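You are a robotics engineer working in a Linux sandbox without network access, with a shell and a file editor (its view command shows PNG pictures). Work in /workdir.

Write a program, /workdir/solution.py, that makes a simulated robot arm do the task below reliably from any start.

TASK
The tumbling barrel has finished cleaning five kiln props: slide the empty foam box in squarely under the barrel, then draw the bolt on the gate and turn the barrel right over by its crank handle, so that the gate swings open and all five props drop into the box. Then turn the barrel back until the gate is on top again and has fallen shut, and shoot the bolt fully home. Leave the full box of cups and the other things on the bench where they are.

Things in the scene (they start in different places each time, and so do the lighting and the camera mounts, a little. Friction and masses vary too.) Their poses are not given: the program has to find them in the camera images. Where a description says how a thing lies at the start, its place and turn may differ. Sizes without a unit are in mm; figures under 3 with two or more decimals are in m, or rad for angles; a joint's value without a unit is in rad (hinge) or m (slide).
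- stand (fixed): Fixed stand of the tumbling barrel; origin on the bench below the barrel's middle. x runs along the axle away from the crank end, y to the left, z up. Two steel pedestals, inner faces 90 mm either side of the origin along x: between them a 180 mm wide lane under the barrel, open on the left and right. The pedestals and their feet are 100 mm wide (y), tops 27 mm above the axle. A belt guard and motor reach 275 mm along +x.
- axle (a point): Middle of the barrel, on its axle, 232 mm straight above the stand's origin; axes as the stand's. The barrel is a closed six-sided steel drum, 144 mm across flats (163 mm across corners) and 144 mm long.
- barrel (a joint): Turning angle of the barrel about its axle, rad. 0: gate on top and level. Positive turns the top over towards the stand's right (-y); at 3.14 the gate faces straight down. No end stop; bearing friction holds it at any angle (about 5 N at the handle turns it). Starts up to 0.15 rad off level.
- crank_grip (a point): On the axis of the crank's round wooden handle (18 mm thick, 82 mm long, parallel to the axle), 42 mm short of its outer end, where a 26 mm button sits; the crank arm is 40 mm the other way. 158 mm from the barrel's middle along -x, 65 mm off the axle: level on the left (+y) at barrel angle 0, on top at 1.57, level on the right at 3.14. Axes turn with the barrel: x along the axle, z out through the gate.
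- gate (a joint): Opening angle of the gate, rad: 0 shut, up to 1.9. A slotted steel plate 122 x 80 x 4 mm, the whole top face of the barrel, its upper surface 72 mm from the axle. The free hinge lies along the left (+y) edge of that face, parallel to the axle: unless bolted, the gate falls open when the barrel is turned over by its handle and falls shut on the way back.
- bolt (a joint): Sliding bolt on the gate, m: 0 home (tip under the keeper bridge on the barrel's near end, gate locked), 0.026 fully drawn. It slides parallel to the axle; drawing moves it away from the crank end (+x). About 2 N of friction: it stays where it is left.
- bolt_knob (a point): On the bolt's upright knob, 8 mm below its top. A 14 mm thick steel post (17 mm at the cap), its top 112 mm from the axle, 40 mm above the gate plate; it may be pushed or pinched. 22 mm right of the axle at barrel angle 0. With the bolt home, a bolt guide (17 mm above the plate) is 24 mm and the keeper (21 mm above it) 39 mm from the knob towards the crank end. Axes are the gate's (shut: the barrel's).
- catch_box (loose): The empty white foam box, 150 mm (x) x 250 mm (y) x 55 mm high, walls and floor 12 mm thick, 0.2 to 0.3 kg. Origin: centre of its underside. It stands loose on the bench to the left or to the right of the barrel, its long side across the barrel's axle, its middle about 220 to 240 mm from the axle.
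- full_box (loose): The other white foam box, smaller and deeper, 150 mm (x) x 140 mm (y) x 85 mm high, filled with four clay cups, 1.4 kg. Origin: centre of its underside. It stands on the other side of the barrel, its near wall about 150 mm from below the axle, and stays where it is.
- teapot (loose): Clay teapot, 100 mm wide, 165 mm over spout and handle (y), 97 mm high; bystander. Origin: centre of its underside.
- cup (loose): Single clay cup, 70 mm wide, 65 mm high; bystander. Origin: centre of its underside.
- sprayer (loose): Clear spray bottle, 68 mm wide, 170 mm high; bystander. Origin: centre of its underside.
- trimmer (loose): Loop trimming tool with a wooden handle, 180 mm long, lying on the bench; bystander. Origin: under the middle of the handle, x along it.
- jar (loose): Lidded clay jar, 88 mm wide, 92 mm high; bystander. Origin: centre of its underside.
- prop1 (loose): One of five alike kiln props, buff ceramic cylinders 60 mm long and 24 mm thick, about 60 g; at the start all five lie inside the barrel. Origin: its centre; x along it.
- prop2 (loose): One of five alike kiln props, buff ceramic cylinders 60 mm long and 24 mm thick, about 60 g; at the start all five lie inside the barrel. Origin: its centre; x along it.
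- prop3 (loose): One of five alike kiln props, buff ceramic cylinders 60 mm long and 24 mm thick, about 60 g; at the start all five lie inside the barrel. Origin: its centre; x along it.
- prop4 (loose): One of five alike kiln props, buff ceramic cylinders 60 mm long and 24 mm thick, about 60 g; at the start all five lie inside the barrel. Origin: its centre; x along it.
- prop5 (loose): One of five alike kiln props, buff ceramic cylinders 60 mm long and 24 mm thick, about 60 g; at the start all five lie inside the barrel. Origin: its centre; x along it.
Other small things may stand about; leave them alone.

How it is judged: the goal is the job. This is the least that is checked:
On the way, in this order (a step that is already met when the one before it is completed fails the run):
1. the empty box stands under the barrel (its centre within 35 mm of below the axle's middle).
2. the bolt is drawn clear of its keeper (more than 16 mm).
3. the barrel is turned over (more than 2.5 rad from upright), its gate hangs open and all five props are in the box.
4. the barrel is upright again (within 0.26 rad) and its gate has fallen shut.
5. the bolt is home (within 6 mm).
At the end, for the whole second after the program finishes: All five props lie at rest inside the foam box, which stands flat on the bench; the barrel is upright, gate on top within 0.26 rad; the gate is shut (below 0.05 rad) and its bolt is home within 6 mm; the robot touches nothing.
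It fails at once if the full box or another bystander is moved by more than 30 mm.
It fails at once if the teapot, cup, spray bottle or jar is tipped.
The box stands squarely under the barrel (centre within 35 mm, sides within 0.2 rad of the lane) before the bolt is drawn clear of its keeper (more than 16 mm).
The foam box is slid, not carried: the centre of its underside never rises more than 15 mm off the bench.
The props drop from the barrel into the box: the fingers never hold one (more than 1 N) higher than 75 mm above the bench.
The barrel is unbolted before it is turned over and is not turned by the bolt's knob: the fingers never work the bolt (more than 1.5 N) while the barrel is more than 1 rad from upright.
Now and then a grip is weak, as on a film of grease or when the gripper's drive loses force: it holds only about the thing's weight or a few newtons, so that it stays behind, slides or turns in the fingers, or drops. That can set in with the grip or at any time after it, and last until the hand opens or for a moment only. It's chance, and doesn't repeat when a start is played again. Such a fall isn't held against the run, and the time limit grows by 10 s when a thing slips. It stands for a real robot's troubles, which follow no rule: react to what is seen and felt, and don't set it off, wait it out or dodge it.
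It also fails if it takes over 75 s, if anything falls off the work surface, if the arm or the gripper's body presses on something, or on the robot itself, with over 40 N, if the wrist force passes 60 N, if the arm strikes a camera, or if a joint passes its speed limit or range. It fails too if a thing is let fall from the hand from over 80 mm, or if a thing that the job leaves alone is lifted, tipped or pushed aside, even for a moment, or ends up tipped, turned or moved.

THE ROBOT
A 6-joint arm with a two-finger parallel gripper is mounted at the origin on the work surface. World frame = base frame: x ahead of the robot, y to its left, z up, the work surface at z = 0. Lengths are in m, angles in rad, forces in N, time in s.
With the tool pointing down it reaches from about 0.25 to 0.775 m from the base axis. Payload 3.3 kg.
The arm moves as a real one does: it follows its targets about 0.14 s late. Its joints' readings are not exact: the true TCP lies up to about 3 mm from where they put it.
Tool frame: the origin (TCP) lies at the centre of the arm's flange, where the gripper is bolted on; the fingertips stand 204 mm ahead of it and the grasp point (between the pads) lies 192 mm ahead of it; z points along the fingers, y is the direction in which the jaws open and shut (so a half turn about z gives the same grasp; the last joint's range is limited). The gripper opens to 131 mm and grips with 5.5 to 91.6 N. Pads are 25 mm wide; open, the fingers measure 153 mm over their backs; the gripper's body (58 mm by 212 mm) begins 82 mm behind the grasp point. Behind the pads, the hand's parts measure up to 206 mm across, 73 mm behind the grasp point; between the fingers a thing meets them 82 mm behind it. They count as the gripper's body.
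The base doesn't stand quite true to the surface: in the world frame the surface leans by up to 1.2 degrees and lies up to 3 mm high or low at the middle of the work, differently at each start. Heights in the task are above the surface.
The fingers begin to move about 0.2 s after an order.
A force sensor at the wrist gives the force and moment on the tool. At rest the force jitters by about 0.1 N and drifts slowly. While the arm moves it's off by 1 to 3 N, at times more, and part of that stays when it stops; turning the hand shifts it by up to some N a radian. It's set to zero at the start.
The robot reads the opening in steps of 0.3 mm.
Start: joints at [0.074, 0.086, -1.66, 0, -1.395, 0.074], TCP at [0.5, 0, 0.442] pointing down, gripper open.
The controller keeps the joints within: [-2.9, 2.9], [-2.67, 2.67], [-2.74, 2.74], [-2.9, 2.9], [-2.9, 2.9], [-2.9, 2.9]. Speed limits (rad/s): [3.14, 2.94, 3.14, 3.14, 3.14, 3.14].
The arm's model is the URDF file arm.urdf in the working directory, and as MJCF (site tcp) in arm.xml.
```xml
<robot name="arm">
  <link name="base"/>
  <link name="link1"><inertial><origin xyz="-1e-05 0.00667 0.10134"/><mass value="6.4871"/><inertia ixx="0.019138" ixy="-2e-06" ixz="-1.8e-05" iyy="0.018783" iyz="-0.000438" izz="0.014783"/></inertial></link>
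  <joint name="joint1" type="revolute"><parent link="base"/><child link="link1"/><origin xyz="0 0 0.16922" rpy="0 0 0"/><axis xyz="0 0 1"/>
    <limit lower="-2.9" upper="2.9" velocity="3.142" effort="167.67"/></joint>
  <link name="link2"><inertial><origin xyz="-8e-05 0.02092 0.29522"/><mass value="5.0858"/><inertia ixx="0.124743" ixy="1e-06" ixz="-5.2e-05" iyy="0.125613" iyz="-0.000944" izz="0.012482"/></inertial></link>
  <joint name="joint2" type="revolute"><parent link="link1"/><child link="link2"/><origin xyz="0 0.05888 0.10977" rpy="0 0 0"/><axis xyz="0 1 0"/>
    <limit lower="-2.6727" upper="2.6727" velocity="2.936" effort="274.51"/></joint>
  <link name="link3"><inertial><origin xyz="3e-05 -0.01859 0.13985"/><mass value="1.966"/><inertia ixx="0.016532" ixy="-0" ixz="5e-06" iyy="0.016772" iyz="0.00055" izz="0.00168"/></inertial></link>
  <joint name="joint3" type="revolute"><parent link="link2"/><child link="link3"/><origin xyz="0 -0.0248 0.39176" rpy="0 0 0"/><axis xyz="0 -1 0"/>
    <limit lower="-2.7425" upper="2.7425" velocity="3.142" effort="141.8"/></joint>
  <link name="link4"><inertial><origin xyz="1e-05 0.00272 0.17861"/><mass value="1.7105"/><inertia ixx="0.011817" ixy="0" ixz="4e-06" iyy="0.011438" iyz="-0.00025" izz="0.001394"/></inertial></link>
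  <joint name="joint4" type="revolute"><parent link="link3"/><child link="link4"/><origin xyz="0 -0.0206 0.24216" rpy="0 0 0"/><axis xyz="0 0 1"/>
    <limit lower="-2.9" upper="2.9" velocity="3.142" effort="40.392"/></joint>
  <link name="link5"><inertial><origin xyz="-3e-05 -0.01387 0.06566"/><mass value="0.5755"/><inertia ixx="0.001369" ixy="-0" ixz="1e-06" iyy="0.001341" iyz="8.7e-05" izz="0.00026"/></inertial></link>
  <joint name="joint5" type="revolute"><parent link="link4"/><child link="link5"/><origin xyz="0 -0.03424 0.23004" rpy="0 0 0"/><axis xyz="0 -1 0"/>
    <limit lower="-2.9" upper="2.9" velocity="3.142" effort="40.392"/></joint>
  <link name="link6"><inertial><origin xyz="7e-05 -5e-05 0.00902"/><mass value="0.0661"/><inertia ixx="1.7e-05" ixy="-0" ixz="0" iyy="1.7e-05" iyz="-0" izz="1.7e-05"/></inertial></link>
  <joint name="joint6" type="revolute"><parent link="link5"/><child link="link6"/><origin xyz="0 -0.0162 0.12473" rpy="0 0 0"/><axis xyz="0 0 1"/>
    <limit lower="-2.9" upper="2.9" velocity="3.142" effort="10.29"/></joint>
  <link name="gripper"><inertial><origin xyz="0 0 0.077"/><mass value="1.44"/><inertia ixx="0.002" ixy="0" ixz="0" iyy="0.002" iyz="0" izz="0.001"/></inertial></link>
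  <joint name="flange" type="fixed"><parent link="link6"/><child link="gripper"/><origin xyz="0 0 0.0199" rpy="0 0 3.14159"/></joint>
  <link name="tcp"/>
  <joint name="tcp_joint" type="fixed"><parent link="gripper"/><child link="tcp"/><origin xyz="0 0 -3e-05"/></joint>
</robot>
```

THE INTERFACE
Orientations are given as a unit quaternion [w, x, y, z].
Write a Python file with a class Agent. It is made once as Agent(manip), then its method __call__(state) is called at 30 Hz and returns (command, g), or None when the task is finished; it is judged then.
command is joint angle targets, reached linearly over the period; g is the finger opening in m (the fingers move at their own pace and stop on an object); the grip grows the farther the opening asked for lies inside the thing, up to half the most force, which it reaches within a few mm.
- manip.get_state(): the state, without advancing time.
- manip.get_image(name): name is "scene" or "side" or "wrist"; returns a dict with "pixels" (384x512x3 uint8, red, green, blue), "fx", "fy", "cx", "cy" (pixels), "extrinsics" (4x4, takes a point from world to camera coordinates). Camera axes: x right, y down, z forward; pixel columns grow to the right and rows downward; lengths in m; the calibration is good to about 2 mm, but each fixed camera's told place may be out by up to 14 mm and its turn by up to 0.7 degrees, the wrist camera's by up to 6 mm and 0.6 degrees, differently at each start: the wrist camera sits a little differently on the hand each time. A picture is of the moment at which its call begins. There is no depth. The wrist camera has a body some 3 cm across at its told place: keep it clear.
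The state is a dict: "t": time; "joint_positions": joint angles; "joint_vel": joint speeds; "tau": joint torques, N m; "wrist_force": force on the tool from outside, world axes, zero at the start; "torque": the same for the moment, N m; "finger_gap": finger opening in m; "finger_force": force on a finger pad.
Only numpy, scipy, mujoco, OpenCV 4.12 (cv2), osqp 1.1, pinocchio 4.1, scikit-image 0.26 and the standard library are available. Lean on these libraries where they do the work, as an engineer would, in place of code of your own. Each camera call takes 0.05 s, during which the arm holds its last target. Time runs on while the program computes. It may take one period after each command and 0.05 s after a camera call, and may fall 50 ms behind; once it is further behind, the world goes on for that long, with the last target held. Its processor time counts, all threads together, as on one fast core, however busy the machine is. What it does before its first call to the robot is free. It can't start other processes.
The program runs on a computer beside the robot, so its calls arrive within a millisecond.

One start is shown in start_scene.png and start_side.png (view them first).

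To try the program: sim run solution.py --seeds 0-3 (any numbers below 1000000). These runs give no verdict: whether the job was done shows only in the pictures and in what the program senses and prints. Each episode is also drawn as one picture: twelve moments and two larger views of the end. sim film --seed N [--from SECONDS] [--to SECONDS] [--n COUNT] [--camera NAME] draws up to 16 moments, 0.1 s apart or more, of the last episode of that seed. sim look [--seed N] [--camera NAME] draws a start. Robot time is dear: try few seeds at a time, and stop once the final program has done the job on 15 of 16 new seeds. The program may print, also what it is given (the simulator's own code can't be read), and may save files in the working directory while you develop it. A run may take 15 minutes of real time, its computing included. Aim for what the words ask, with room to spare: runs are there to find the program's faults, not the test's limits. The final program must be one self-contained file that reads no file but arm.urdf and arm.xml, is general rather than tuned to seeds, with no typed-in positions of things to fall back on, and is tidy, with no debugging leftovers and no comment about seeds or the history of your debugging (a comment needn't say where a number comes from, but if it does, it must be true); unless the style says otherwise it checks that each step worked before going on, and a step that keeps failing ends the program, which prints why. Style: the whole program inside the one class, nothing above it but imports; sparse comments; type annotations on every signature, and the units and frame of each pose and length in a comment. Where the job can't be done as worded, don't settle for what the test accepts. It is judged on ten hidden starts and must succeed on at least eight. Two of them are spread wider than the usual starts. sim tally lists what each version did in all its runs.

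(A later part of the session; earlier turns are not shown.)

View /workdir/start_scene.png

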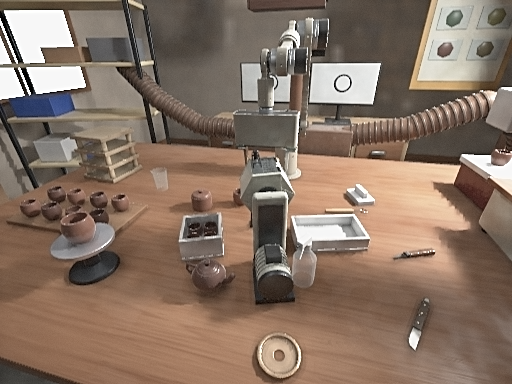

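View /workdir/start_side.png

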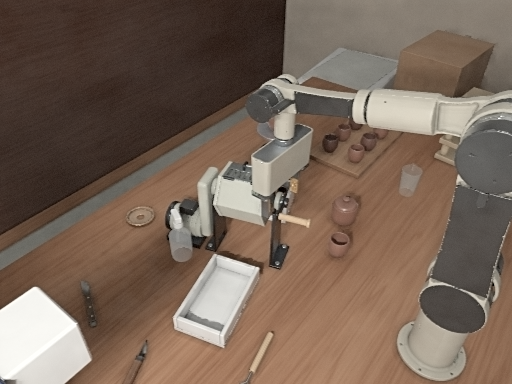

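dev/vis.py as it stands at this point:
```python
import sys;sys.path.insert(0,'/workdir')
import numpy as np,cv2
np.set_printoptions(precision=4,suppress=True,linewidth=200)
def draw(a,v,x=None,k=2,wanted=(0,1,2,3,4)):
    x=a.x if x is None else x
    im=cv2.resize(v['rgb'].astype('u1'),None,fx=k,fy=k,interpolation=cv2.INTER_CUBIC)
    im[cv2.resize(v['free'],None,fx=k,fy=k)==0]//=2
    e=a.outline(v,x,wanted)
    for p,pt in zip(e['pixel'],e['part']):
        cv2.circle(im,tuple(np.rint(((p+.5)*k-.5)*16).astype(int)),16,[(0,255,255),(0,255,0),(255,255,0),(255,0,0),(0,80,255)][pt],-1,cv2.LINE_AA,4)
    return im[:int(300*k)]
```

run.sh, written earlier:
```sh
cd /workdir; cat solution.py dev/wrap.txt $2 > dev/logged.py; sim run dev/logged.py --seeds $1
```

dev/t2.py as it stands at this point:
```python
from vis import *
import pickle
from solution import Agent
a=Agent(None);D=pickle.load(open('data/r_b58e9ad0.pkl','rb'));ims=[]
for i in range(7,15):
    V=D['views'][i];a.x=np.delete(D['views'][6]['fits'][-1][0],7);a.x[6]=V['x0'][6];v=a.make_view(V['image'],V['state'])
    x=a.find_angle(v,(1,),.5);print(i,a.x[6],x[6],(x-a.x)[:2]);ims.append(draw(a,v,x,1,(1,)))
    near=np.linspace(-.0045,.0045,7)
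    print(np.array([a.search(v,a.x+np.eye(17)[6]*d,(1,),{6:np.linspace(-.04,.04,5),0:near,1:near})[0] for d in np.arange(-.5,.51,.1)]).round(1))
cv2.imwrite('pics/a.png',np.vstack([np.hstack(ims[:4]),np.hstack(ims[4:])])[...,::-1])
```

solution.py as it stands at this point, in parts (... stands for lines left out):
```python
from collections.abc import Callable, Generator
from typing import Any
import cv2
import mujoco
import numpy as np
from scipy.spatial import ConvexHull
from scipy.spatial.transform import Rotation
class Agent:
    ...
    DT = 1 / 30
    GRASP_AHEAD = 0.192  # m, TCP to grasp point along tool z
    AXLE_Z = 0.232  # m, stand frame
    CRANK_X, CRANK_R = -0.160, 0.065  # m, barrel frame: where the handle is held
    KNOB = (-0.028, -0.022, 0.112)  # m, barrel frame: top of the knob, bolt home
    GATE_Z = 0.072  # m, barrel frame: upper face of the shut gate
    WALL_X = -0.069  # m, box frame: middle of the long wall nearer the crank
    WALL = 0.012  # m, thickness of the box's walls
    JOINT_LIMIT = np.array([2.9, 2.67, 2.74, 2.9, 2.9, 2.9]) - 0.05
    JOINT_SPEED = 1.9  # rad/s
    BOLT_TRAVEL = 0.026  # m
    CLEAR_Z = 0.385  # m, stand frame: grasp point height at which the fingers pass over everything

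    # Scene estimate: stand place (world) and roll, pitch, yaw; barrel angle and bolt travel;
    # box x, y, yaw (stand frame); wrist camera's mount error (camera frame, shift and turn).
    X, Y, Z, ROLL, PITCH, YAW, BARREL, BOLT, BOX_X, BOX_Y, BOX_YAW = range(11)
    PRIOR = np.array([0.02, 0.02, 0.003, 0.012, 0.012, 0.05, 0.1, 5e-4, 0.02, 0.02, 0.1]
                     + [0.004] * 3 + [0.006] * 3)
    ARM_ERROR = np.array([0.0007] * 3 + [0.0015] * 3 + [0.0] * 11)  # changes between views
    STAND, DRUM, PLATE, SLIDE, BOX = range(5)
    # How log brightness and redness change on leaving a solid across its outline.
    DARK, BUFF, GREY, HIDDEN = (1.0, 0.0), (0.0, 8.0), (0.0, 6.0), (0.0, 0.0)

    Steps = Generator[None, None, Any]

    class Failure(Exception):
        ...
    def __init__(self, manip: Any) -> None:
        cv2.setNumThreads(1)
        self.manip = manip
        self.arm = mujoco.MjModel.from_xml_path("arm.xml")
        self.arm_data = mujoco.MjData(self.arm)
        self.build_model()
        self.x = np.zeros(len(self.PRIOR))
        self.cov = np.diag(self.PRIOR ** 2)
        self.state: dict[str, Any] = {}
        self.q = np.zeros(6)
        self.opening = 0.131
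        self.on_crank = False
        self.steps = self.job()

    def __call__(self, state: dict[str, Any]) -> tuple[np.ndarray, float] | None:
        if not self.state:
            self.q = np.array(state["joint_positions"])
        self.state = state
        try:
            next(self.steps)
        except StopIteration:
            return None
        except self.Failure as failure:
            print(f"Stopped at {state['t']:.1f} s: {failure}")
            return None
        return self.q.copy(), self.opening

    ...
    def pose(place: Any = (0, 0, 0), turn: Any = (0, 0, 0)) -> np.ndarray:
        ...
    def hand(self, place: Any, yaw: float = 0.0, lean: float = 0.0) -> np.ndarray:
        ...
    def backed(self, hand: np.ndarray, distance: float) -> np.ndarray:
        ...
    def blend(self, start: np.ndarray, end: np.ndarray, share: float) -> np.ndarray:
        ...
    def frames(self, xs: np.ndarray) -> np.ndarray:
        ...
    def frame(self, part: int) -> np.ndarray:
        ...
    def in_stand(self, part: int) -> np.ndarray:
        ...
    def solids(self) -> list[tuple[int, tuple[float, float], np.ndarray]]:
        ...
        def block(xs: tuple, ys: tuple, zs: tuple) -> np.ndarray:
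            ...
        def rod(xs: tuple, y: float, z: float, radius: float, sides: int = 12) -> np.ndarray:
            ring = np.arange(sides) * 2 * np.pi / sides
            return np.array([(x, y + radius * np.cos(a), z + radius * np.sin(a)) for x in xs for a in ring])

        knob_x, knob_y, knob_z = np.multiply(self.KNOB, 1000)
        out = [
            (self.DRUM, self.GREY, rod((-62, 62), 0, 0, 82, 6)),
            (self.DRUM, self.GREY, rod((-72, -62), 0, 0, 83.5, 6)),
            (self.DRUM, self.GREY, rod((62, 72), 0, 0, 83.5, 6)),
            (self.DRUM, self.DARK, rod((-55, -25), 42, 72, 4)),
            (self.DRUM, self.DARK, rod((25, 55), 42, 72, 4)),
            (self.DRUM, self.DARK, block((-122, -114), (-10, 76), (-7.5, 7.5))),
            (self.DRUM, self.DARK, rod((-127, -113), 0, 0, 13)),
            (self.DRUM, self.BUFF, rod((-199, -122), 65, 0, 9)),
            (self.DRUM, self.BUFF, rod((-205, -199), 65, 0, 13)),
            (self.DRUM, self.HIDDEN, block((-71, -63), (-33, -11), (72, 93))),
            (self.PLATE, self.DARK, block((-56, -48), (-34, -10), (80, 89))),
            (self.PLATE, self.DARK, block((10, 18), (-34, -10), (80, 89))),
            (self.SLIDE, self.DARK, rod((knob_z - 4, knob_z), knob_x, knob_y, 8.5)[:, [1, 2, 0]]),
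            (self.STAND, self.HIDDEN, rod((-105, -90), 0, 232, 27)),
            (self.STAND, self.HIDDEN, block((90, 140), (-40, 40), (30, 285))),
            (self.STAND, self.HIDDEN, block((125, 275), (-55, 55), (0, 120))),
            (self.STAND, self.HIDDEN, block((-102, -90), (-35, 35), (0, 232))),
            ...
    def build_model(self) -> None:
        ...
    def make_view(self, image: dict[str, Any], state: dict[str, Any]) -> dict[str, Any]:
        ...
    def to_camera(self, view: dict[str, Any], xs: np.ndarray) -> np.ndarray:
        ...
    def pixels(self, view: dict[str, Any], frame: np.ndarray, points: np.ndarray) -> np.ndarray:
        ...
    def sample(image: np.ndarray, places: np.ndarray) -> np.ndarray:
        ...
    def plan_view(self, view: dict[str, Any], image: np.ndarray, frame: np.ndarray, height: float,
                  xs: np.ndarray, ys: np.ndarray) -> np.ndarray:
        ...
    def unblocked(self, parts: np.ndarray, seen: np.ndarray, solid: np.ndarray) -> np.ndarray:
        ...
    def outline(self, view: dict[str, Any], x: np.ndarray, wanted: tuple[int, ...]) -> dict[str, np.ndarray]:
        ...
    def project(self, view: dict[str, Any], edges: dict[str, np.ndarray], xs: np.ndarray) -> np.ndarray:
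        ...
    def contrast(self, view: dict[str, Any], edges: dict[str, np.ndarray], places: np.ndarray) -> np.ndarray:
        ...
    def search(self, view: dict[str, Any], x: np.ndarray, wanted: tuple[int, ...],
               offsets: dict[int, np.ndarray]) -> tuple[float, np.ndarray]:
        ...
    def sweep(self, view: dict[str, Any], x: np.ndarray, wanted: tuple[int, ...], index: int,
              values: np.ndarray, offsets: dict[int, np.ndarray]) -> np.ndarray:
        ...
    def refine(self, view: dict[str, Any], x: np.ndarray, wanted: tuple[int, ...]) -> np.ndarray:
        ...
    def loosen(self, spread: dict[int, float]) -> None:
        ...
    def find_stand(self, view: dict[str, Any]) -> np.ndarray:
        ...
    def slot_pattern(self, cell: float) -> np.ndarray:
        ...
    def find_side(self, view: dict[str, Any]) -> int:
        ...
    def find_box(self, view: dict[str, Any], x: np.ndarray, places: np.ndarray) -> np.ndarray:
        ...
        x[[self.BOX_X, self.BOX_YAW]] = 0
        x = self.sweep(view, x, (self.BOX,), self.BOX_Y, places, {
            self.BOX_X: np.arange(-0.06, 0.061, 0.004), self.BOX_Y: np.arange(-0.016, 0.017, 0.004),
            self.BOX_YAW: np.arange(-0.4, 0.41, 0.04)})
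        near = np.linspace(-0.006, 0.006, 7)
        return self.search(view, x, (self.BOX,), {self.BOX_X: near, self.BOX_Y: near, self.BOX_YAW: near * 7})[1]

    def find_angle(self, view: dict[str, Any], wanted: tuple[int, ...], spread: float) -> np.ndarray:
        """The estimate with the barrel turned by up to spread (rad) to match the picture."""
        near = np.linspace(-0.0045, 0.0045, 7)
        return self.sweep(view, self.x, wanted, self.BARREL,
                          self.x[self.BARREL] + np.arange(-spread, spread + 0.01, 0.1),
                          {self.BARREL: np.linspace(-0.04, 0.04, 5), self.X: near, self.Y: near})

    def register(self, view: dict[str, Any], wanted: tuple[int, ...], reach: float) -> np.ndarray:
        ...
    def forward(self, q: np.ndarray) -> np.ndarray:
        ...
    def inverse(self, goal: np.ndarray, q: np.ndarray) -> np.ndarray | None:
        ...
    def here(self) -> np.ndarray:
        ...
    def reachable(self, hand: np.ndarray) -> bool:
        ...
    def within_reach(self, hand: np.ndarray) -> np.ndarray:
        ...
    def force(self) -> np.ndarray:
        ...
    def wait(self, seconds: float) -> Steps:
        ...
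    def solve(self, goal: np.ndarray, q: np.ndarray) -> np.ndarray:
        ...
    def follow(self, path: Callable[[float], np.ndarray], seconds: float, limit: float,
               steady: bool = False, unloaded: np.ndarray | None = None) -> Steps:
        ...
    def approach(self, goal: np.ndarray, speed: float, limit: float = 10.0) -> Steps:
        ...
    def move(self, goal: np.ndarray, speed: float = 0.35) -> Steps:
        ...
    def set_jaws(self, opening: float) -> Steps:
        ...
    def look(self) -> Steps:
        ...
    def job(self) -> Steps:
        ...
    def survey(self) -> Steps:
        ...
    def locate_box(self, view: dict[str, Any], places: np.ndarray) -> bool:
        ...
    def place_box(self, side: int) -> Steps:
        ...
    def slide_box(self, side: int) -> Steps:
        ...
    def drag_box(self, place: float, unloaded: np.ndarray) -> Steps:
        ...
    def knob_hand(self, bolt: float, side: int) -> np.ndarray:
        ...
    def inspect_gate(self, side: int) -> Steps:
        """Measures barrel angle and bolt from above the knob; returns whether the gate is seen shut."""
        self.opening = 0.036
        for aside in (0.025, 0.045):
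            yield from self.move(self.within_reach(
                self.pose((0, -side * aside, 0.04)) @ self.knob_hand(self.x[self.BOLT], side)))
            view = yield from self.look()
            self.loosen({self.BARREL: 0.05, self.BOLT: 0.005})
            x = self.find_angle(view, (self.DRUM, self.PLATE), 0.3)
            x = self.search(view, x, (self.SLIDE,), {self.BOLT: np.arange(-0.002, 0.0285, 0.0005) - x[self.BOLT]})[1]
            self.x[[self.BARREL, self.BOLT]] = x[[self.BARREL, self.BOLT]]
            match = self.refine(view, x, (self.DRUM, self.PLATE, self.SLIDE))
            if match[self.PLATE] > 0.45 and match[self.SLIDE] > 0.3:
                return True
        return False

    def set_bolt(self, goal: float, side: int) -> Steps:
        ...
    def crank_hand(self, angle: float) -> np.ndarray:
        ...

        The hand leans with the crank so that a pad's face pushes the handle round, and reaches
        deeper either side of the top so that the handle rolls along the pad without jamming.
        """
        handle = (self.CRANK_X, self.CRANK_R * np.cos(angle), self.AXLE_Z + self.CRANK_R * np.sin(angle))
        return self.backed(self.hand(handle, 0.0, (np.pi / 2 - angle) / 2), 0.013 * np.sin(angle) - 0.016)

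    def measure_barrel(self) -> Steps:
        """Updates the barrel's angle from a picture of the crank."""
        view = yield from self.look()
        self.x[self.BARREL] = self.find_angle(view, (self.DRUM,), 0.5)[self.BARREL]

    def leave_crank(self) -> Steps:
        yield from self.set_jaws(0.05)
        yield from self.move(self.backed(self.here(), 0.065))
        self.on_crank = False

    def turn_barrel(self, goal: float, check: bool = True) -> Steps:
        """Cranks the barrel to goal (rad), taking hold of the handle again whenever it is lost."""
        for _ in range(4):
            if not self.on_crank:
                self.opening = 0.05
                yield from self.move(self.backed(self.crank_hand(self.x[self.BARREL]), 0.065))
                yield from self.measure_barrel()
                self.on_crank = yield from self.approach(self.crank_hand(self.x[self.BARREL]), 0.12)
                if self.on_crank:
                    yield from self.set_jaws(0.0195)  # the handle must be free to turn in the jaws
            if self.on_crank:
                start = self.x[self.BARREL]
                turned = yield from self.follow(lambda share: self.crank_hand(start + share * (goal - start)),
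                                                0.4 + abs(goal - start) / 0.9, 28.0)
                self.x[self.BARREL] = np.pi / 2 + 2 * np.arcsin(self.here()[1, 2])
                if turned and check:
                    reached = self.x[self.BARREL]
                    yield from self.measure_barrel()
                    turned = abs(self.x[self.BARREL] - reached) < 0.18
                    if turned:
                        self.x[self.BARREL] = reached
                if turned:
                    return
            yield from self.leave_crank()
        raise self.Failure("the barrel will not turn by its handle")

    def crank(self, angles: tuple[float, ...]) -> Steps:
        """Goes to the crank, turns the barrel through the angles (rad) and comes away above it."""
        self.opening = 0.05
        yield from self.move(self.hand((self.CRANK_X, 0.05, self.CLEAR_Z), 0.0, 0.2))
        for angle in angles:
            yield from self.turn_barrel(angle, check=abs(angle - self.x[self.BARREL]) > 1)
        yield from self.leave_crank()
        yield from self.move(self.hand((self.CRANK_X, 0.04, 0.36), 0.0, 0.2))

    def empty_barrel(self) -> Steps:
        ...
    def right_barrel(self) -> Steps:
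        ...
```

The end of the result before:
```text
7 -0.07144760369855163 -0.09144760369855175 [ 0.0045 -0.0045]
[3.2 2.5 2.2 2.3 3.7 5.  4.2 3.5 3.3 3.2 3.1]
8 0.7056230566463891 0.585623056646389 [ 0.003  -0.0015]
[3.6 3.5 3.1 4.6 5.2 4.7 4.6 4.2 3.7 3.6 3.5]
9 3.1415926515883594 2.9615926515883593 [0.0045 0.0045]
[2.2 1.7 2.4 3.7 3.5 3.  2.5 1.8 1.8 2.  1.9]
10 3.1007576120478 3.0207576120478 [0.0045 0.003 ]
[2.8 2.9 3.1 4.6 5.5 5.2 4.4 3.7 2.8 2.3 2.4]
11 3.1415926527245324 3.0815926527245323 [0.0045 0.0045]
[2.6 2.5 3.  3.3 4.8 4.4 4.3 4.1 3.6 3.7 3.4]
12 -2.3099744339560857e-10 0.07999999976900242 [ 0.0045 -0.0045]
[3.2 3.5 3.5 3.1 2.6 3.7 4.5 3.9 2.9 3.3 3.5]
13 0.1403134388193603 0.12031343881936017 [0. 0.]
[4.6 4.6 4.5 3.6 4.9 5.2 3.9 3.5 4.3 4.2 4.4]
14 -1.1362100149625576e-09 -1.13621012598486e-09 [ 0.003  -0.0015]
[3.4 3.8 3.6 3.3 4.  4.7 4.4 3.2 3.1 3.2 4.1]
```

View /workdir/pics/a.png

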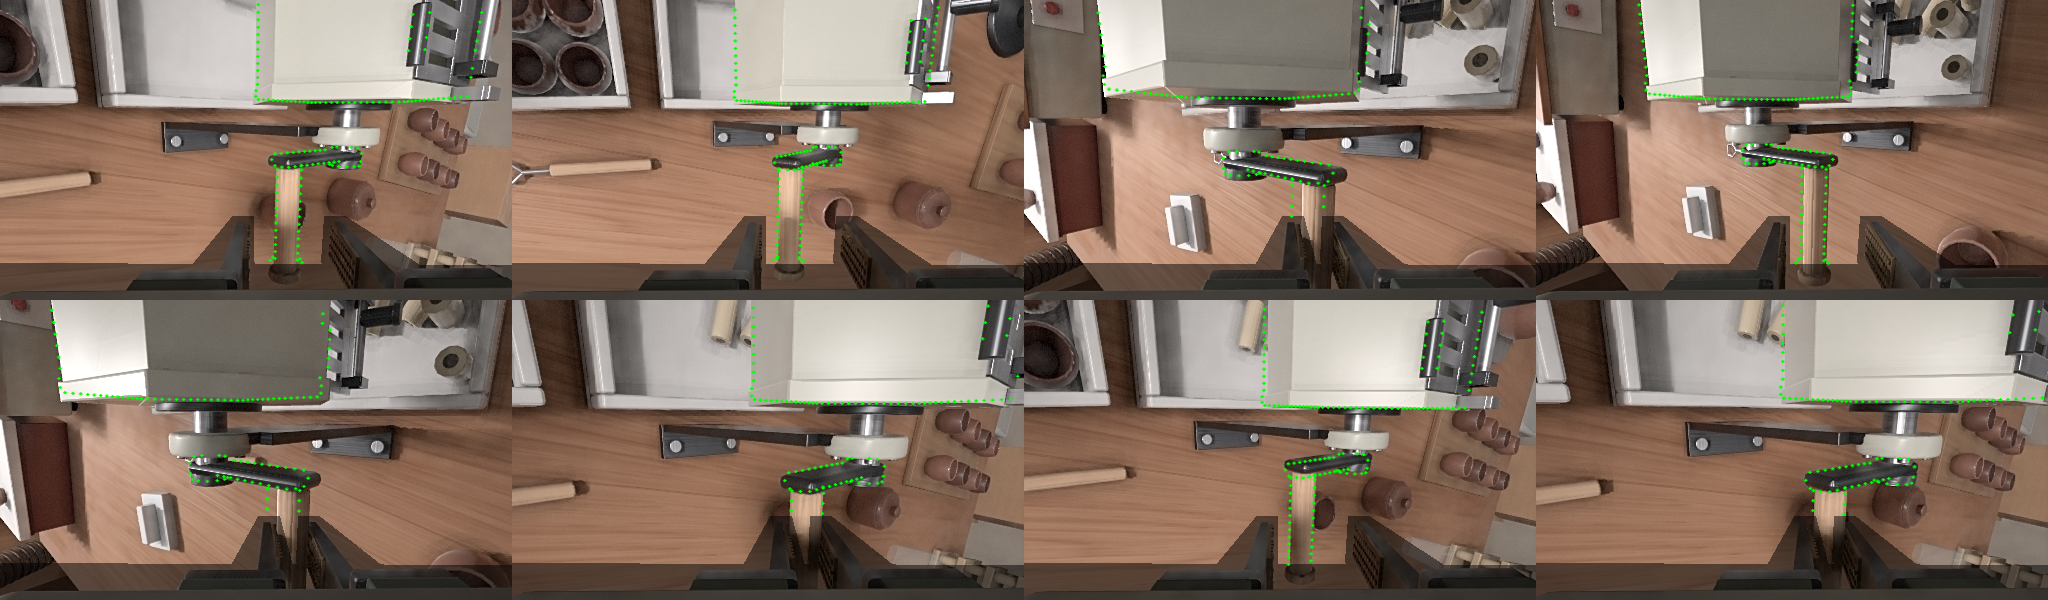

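```bash
cd /workdir; python - <<'E'
s=open('solution.py').read()
def R(a,b):
    global s
    assert a in s,a
    s=s.replace(a,b)
R("            (self.DRUM, self.DARK, rod((-127, -113), 0, 0, 13)),\n","")
R("            (self.STAND, self.HIDDEN, rod((-105, -90), 0, 232, 27)),\n","""            (self.STAND, self.DARK, rod((-128, -114), 0, 232, 13)),
            (self.STAND, self.GREY, rod((-104, -91), 0, 232, 26, 20)),
            (self.STAND, self.DARK, rod((-76, -72), 0, 232, 32, 20)),
""")
R("block((-102, -90), (-35, 35), (0, 232))","block((-98, -90), (-25, 25), (0, 225))")
R("[0.0007] * 3 + [0.0015] * 3","[0.001] * 3 + [0.002] * 3")
R('''        self.x[self.BARREL] = self.find_angle(view, (self.DRUM,), 0.5)[self.BARREL]
''','''        near = np.linspace(-0.0075, 0.0075, 11)
        x = self.search(view, self.x, (self.STAND,), {self.X: near, self.Y: near, self.Z: near[::2]})[1]
        self.refine(view, x, (self.STAND,))
        if spread:
            self.loosen({self.BARREL: 0.05})
            self.x[self.BARREL] = self.find_angle(view, (self.DRUM,), spread, 0.0015)[self.BARREL]
''')
R('''    def measure_barrel(self) -> Steps:
        """Updates the barrel's angle from a picture of the crank."""''','''    def measure_crank(self, spread: float) -> Steps:
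        """Checks the crank's place in a picture, and its angle if that may be out by spread (rad)."""''')
R("wanted: tuple[int, ...], spread: float) -> np.ndarray:","wanted: tuple[int, ...], spread: float, reach: float) -> np.ndarray:")
R('turned by up to spread (rad) to match the picture."""\n        near = np.linspace(-0.0045, 0.0045, 7)','turned by up to spread (rad) and shifted by up to reach (m)."""\n        near = np.arange(-reach, reach + 1e-6, 0.0015)')
R("(self.DRUM, self.PLATE), 0.3)","(self.DRUM, self.PLATE), 0.3, 0.006)")
a=s.index("    def turn_barrel(");b=s.index("    def crank(")
s=s[:a]+'''    def turn_barrel(self, goal: float) -> Steps:
        """Cranks the barrel to goal (rad), taking hold of the handle again whenever it is lost."""
        for attempt in range(4):
            if not self.on_crank:
                self.opening = 0.05
                yield from self.move(self.backed(self.crank_hand(self.x[self.BARREL]), 0.065))
                yield from self.measure_crank(0.7 if attempt else 0.0)
                self.on_crank = yield from self.approach(self.crank_hand(self.x[self.BARREL]), 0.1)
                if self.on_crank:
                    yield from self.set_jaws(0.0195)  # the handle must be free to turn in the jaws
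            if self.on_crank:
                start = self.x[self.BARREL]
                turned = yield from self.follow(lambda share: self.crank_hand(start + share * (goal - start)),
                                                0.4 + abs(goal - start) / 0.9, 28.0)
                self.x[self.BARREL] = np.pi / 2 + 2 * np.arcsin(self.here()[1, 2])
                if turned and max(self.pad_forces) > 0.8 and self.state["finger_gap"] < 0.026:
                    return
            yield from self.leave_crank()
        raise self.Failure("the barrel will not turn by its handle")

'''+s[b:]
R("self.turn_barrel(angle, check=abs(angle - self.x[self.BARREL]) > 1)","self.turn_barrel(angle)")
R("        self.on_crank = False\n        self.steps","        self.on_crank = False\n        self.pad_forces: deque[float] = deque(maxlen=15)  # N, over the last half second\n        self.steps")
R("        self.state = state\n","        self.state = state\n        self.pad_forces.append(state[\"finger_force\"])\n")
s="from collections import deque\n"+s
open('solution.py','w').write(s)
w=open('dev/wrap.txt').read().replace("w,sp)","w,sp,re)")
open('dev/wrap.txt','w').write(w)
E
cat > dev/t2.py <<'E'
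from vis import *
import pickle
from solution import Agent
a=Agent(None);D=pickle.load(open('data/r_b58e9ad0.pkl','rb'));ims=[]
for i in range(7,15):
    V=D['views'][i];a.x=np.delete(D['views'][6]['fits'][-1][0],7);a.cov=np.delete(np.delete(D['views'][7]['cov0'],7,0),7,1);a.x[6]=V['x0'][6];v=a.make_view(V['image'],V['state']);x0=a.x.copy()
    def look():
        yield
        return v
    a.look=look;list(a.measure_crank(.7));x=a.x
    print(i,x0[6],x[6],(x-x0)[:6]*1e3,(x-x0)[-6:]*1e3);ims.append(draw(a,v,x,2,(0,1,)))
    near=np.linspace(-.0015,.0015,3)
    print(np.array([a.search(v,a.x+np.eye(17)[6]*d,(1,),{6:np.linspace(-.04,.04,5),0:near,1:near})[0] for d in np.arange(-.7,.71,.1)]).round(1))
cv2.imwrite('pics/a.png',np.vstack([np.hstack(ims[:2]),np.hstack([ims[3],ims[6]])])[...,::-1])
E
python dev/t2.py
```

View /workdir/pics/a.png

```text
7 -0.07144760369855163 -0.07175915812887775 [-0.5259 -0.9633  1.1283  1.8706 -0.9237  1.7206] [ 0.4987  0.7743  0.3178  0.7962 -1.2833  2.0949]
[0.9 2.  1.8 1.6 2.1 2.4 2.7 4.1 2.8 2.4 1.5 2.1 2.2 2.6 1.3]
8 0.7056230566463891 0.5843822148023017 [-0.5193 -0.7229  0.3452  2.3793  0.9557  0.566 ] [ 0.5232  0.673  -0.0747  0.5249 -1.3308  1.0774]
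[2.8 2.6 3.  2.4 2.1 1.8 3.1 4.4 3.2 4.2 3.8 1.9 1.9 1.9 1.7]
9 3.1415926515883594 2.982968452057273 [-0.5202 -0.9561  1.4321 -3.173   0.867   2.1888] [-0.2186 -0.4016  0.607  -0.9813 -0.056   0.7441]
[-0.1  0.3  0.4  0.4  0.2  0.4  1.1  2.   1.1  0.4  0.3  0.4  0.4  1.3  0.6]
10 3.1007576120478 3.022592186577362 [-0.2395 -0.9345  1.5736 -3.7355  0.3992  0.9128] [-0.2977 -0.4211  0.6618 -0.8283  0.246   0.3843]
[ 0.9  1.1  0.2 -0.3  0.1  0.9  1.8  3.   1.4  1.1  1.4  0.9  0.7  0.2 -0.1]
11 3.1415926527245324 3.1235815270326532 [-0.5759 -1.2609  1.4792 -4.2108  0.7217  2.2551] [-0.2672 -0.4155  0.6925 -1.0989  0.0404  0.9004]
[1.1 1.2 0.8 0.9 0.6 1.3 2.  2.  1.5 1.5 1.2 2.2 1.9 1.4 1.6]
12 -2.3099744339560857e-10 0.06104318380643565 [-0.1083 -2.0139  2.11   -0.203  -1.8152  1.9938] [ 0.7353  0.54    1.1604  0.2597 -1.4859  2.7271]
[2.  2.1 2.2 2.3 2.3 1.9 2.3 2.5 1.6 2.1 1.7 2.  2.1 1.7 1.6]
13 0.1403134388193603 0.10039779371626956 [-0.5371 -0.7245  0.9769  1.1584 -0.271   1.9191] [ 0.3346  0.7031  0.1582  0.8313 -0.8674  1.4265]
[4.3 4.2 4.3 3.7 3.6 3.6 3.7 5.  4.3 3.3 3.  4.1 4.2 4.7 3.2]
14 -1.1362100149625576e-09 0.4794148464818099 [-0.4987 -1.0726  1.6491  2.2865 -0.7477  1.3765] [ 0.8331  0.8985  0.4074  0.9414 -1.9129  2.4656]
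[2.1 2.3 1.8 1.5 1.8 1.5 1.6 2.4 1.7 1.5 1.7 1.4 1.7 1.6 1.4]
```

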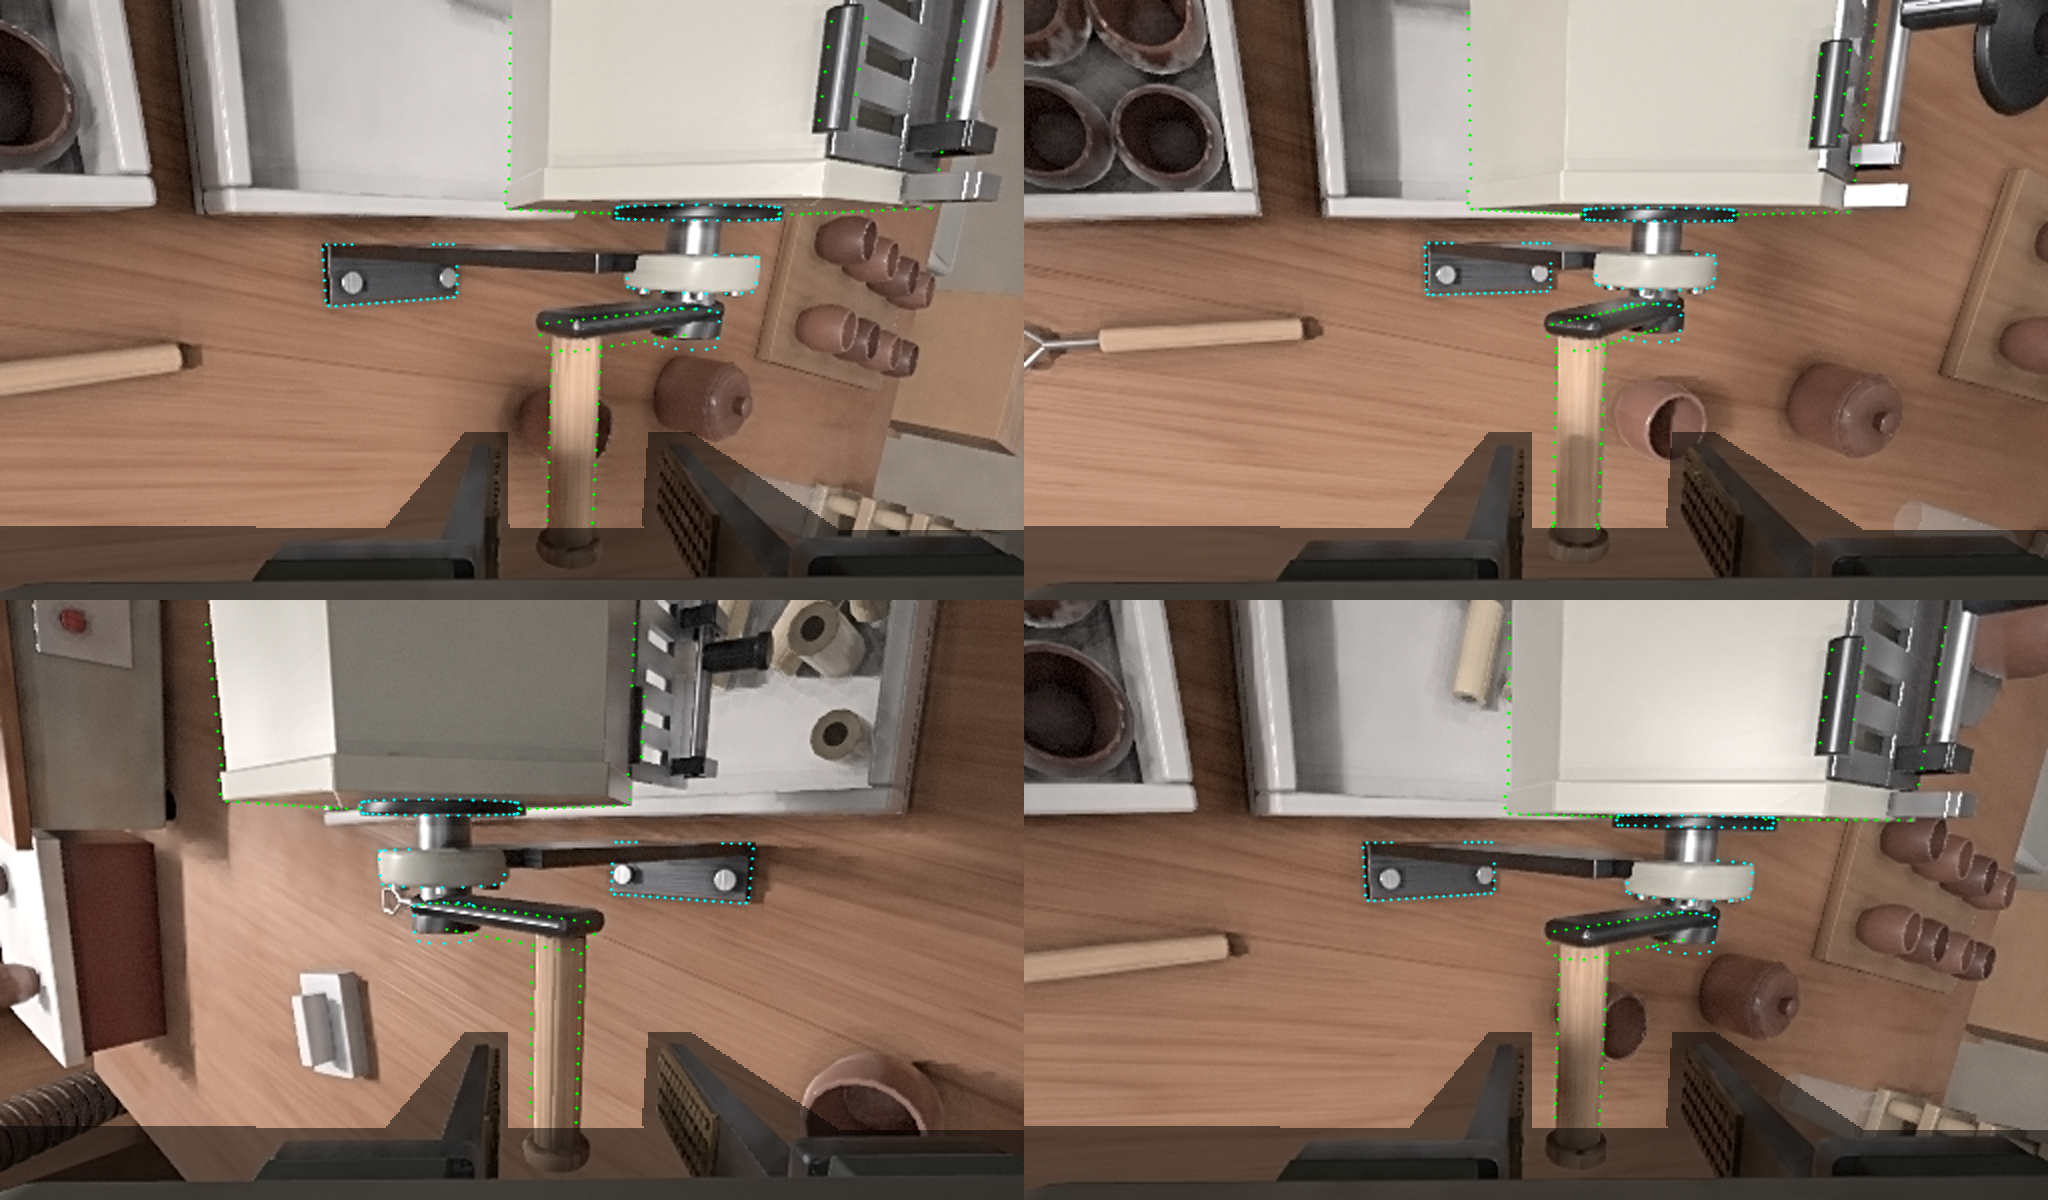

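```bash
cd /workdir; sed -i 's/block((-122, -114), (-10, 76), (-7.5, 7.5))/block((-118, -110), (-10, 75), (-8, 8))/; s/rod((-128, -114), 0, 232, 13)/rod((-124, -110), 0, 232, 14)/; s/rod((-199, -122)/rod((-199, -118)/; s/rod((-104, -91), 0, 232, 26, 20)/rod((-103, -91), 0, 232, 26, 20)/' solution.py; python dev/t2.py; mkdir -p old; mv data/r_* old/; sed -i 's#data/r_b58#old/r_b58#' dev/t2.py; bash dev/run.sh 1-3; cat $(ls -t data/r_*.txt|head -1)
```

```text
7 -0.07144760369855163 -0.09151680916990557 [-0.5715 -0.8789  1.239   1.6774 -1.1035  1.963 ] [ 0.4533  0.8305  0.2631  0.9557 -1.1733  2.1494]
[0.3 1.7 1.6 1.5 1.8 2.  3.1 4.8 3.4 3.  1.5 2.5 2.6 2.6 1.5]
8 0.7056230566463891 0.5850464876807233 [-0.7776 -0.3844  0.2671  1.5743  0.061   0.2424] [ 0.0253  0.6219 -0.1799  0.6688 -0.5005  0.5091]
[3.  2.5 1.8 1.5 1.4 2.  3.9 4.7 3.1 4.  3.7 2.2 2.2 2.  2.2]
9 3.1415926515883594 2.982934888451043 [-0.4165 -1.1158  1.4382 -2.7909  0.8065  2.2208] [-0.2243 -0.2072  0.4453 -0.7332 -0.0053  0.7148]
[0.2 0.6 0.8 0.8 0.8 0.6 1.7 2.6 1.4 0.4 0.6 0.3 0.  1.1 0.7]
10 3.1007576120478 3.002435126718121 [-0.1598 -1.0238  1.3489 -3.2365  0.4025  1.0898] [-0.2288 -0.2388  0.47   -0.6256  0.1827  0.4712]
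[ 1.   1.6  0.6  0.8 -0.2  1.2  2.7  3.7  2.7  0.9  1.1  1.4  1.   0.1 -0.2]
11 3.1415926527245324 3.0635375364079334 [-0.5215 -1.344   1.4812 -3.9225  0.6168  2.378 ] [-0.2877 -0.3055  0.597  -0.9659  0.1056  0.8581]
[1.6 0.9 1.  1.3 1.2 1.3 1.6 2.9 2.9 1.8 1.6 1.5 2.3 2.  1.6]
12 -2.3099744339560857e-10 0.12027738889671569 [-0.5105 -1.0996  1.3325  1.1418 -1.8758  1.0956] [ 0.3715  0.7957  0.3982  0.8636 -1.029   2.0947]
[2.4 2.5 2.6 2.6 2.  2.6 3.  3.8 2.9 2.2 2.1 2.2 2.5 1.9 1.8]
13 0.1403134388193603 0.08047781443134991 [-0.576  -0.6518  1.1699  1.1742 -0.5888  1.8801] [ 0.317   0.7737  0.114   0.9835 -0.8231  1.5453]
[4.2 4.1 3.9 3.5 3.6 4.3 3.8 5.7 5.2 4.1 3.  4.8 4.8 4.8 3.5]
14 -1.1362100149625576e-09 0.02021397878247062 [-0.5506 -1.1136  1.66    1.0679 -1.6023  1.0642] [ 0.4996  0.7798  0.4768  0.8221 -1.2589  2.1987]
[1.9 2.  2.4 2.3 2.1 2.2 3.3 4.3 3.3 2.1 2.1 2.1 2.1 1.8 2.2]
seed 1: ran (45.78 s, 0.9 s of it while the program computed)
  peaks (forces smoothed over 0.04 s; joint_speed as a share of its limit): {'wrist_N': 18.88, 'joint_speed': 0.58}
  printed:
     18.8 move 0.7s ok=False to [ 0.0026 -0.032   0.3394] dF 4.4 gap 0.0232 ff 3.6
     42.7 move 0.7s ok=False to [-0.0333 -0.0251  0.3412] dF 4.7 gap 0.0232 ff 3.6
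    Done at 44.4 s.
    tag b58e9ad0 [ 0.6503  0.1259 -0.0015  0.0035  0.0118  0.01    0.0268 -0.0001  0.0012 -0.0046  0.0038]
seed 2: ran (46.28 s, 0.8 s of it while the program computed)
  peaks (forces smoothed over 0.04 s; joint_speed as a share of its limit): {'wrist_N': 17.76, 'joint_speed': 0.59}
  printed:
     18.6 move 0.6s ok=False to [ 0.0021 -0.0316  0.3395] dF 4.4 gap 0.0232 ff 3.5
     43.2 move 0.7s ok=False to [-0.0331 -0.024   0.3417] dF 4.7 gap 0.0232 ff 3.7
    Done at 44.9 s.
    tag b58e9ad0 [ 0.6119 -0.0362 -0.0002  0.0098 -0.0081 -0.0545  0.0162  0.0001 -0.0008 -0.0032 -0.0011]
seed 3: ran (45.77 s, 0.95 s of it while the program computed)
  peaks (forces smoothed over 0.04 s; joint_speed as a share of its limit): {'wrist_N': 14.44, 'joint_speed': 0.59}
  printed:
     18.7 move 0.8s ok=False to [ 0.0034 -0.0345  0.3385] dF 5.1 gap 0.0232 ff 3.7
     42.8 move 0.6s ok=False to [-0.0321 -0.0239  0.3416] dF 4.2 gap 0.0232 ff 3.5
    Done at 44.4 s.
    tag b58e9ad0 [ 0.6692  0.0417  0.0004 -0.0102 -0.0263 -0.0826  0.0169  0.0002  0.0029 -0.0099  0.0128]
seed 1 drawn, picture: /workdir/pics/film_10_1.png
seed 2 drawn, picture: /workdir/pics/film_10_2.png
seed 3 drawn, picture: /workdir/pics/film_10_3.png
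3 run
  0.0 move 0.8s ok=True to [0.4998 0.     0.385 ] dF 3.3 gap 0.1310 ff 0.0
  0.8 move 0.7s ok=True to [ 0.5498 -0.      0.5   ] dF 4.0 gap 0.1310 ff 0.0
  1.6 view0 match [0.8  0.9  0.94 0.89 0.  ] x [ 0.605  -0.0405 -0.0002  0.0085 -0.0044 -0.0693  0.0725 -0.0002 -0.     -0.     -0.    ] cam [-0.0146 -0.0889  0.3392  1.1096 -2.1192 -0.2678]
  1.6 move 1.8s ok=True to [-0.1   0.02  0.46] dF 2.5 gap 0.1310 ff 0.0
  3.5 view1 match [0.81 0.68 0.89 0.71 0.  ] x [ 0.6114 -0.0361 -0.0006  0.0143 -0.0074 -0.0699  0.0747 -0.0002 -0.     -0.     -0.    ] cam [ 0.4817  4.2346  1.4777 -1.1429  3.9334  1.5848]
  3.5 view1 match [0.81 0.   0.   0.   0.95] x [ 0.6115 -0.0364 -0.0008  0.0134 -0.008  -0.0699  0.0756 -0.0002  0.0077  0.2329  0.064 ] cam [ 0.4971  4.1542  1.4594 -1.3799  3.8673  1.5616]
  3.5 move 1.5s ok=True to [-0.0666  0.3133  0.385 ] dF 3.7 gap 0.0451 ff 0.0
  5.0 move 1.1s ok=True to [-0.0666  0.3283  0.125 ] dF 4.1 gap 0.0451 ff 0.0
  6.2 view2 match [0.   0.   0.   0.   0.85] x [ 0.6093 -0.0367 -0.0011  0.0084 -0.005  -0.0545  0.079  -0.0002  0.0078  0.2333  0.0624] cam [ 0.4579  3.9053  1.9467  0.6011  3.4997 16.157 ]
  6.2 move 1.2s ok=True to [-0.0664  0.3138  0.04  ] dF 2.0 gap 0.0451 ff 0.0
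  8.0 move 1.2s ok=True to [-0.069   0.2883  0.0418] dF 19.6 gap 0.0119 ff 11.0
  9.3 view3 match [0.   0.   0.   0.   0.97] x [ 0.6094 -0.0369 -0.0012  0.0073 -0.0051 -0.0545  0.0793 -0.0002  0.0025  0.2021  0.0134] cam [ 0.4799  3.8476  2.0189  0.4981  3.4352 16.139 ]
  9.3 move 2.8s ok=True to [-0.0704  0.0871  0.0393] dF 2.6 gap 0.0119 ff 11.0
 12.6 move 0.5s ok=True to [-0.0702  0.1019  0.0871] dF 2.7 gap 0.0350 ff 0.0
 13.1 move 0.5s ok=True to [-0.05  0.11  0.13] dF 5.0 gap 0.0350 ff 0.0
 13.7 view4 match [0.94 0.   0.   0.   0.94] x [ 0.61   -0.0369 -0.0018  0.0068 -0.0059 -0.0532  0.0792 -0.0002 -0.002   0.0017 -0.0049] cam [ 0.5854  3.6553  1.8818  0.2249  3.1564 16.681 ]
 13.7 move 1.6s ok=True to [-0.1    0.16   0.385] dF 4.6 gap 0.0350 ff 0.0
 15.3 move 1.0s ok=True to [-0.0282 -0.0556  0.3799] dF 4.5 gap 0.0359 ff 0.0
 16.4 view5 angle 0.079 -> 0.099 shift [1.5 0. ]
 16.4 view5 match [0.   0.78 0.93 0.61 0.  ] x [ 0.6112 -0.0376 -0.0011  0.0059 -0.0043 -0.0542  0.0882  0.0001 -0.0023  0.0015 -0.0059] cam [ 0.1984  3.6189  0.8608  0.4283  3.954  16.7568]
 16.4 move 1.0s ok=True to [-0.0279 -0.0316  0.3396] dF 3.0 gap 0.0359 ff 0.0
 17.4 move 1.3s ok=True to [-0.001  -0.0316  0.3396] dF 4.0 gap 0.0232 ff 0.9
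 18.6 move 0.6s ok=False to [ 0.0021 -0.0316  0.3395] dF 4.4 gap 0.0232 ff 3.5
 19.2 move 0.4s ok=True to [-0.0009 -0.0316  0.3395] dF 6.8 gap 0.0353 ff 0.0
 19.6 move 0.5s ok=True to [-0.002  -0.0566  0.3796] dF 3.7 gap 0.0359 ff 0.0
 20.2 view6 angle 0.088 -> 0.088 shift [0. 0.]
 20.2 view6 match [0.   0.78 0.95 0.57 0.  ] x [ 0.6116 -0.0375 -0.0007  0.0056 -0.0055 -0.0536  0.0901  0.0263 -0.0023  0.0015 -0.0061] cam [ 0.1309  3.6039  0.8725  0.4128  4.1145 16.6676]
 20.2 move 2.2s ok=True to [-0.16   0.05   0.385] dF 3.0 gap 0.0499 ff 0.0
 22.4 move 0.7s ok=True to [-0.16    0.0986  0.2749] dF 5.6 gap 0.0499 ff 0.0
 23.1 view7 match [0.78 0.   0.   0.   0.  ] x [ 0.61   -0.036   0.0002  0.0078 -0.0063 -0.0539  0.0879  0.0263 -0.0024  0.0015 -0.006 ] cam [ 1.1304  4.3111  1.1535  0.7157  3.4627 16.7324]
 23.1 move 1.1s ok=True to [-0.16    0.0547  0.2267] dF 2.2 gap 0.0499 ff 0.0
 24.8 move 4.1s ok=True to [-0.16   -0.0493  0.2073] dF 8.1 gap 0.0196 ff 1.0
 28.9 move 1.1s ok=True to [-0.16   -0.0549  0.2414] dF 12.1 gap 0.0196 ff 3.1
 30.0 move 1.0s ok=True to [-0.16   -0.0507  0.2106] dF 14.7 gap 0.0196 ff 0.2
 31.0 move 4.2s ok=True to [-0.16    0.0537  0.2207] dF 10.0 gap 0.0196 ff 1.5
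 35.7 move 0.6s ok=True to [-0.16    0.0996  0.2666] dF 3.0 gap 0.0499 ff 0.0
 36.3 move 0.7s ok=True to [-0.16  0.04  0.36] dF 5.3 gap 0.0499 ff 0.0
 36.9 move 1.2s ok=True to [-0.1  -0.17  0.21] dF 6.8 gap 0.0499 ff 0.0
 38.2 view8 match [0.75 0.   0.   0.   0.75] x [ 0.6111 -0.0354 -0.0006  0.0093 -0.0073 -0.054  -0.0009  0.0263 -0.0008 -0.0032 -0.0012] cam [ 1.4277  4.1118  1.5828  0.5747  3.2754 16.4351]
 38.2 move 1.3s ok=True to [-0.1   -0.13   0.385] dF 3.6 gap 0.0499 ff 0.0
 39.5 move 1.3s ok=True to [-0.0017  0.0031  0.382 ] dF 3.4 gap 0.0359 ff 0.0
 40.9 view9 angle -0.001 -> 0.019 shift [0. 0.]
 40.9 view9 match [0.   0.83 0.99 0.86 0.  ] x [ 0.6117 -0.0359 -0.0006  0.0096 -0.0075 -0.054   0.0185  0.026  -0.0008 -0.0032 -0.0012] cam [ 1.342   4.0901  1.7209  0.3415  3.0393 16.4293]
 40.9 move 1.0s ok=True to [-0.002  -0.024   0.3416] dF 2.3 gap 0.0359 ff 0.0
 41.9 move 1.3s ok=True to [-0.029  -0.024   0.3416] dF 3.4 gap 0.0232 ff 0.9
 43.2 move 0.7s ok=False to [-0.0331 -0.024   0.3417] dF 4.7 gap 0.0232 ff 3.7
 43.9 move 0.4s ok=True to [-0.0301 -0.024   0.3417] dF 7.3 gap 0.0353 ff 0.0
 44.3 move 0.5s ok=True to [-0.028   0.001   0.3816] dF 2.7 gap 0.0359 ff 0.0
 44.9 view10 angle 0.018 -> 0.018 shift [0. 0.]
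 44.9 view10 match [0.   0.75 0.95 0.79 0.  ] x [ 0.6119 -0.0362 -0.0002  0.0098 -0.0081 -0.0545  0.0162  0.0001 -0.0008 -0.0032 -0.0011] cam [ 1.3822  4.0597  1.7191  0.2353  2.8999 16.4513]
```

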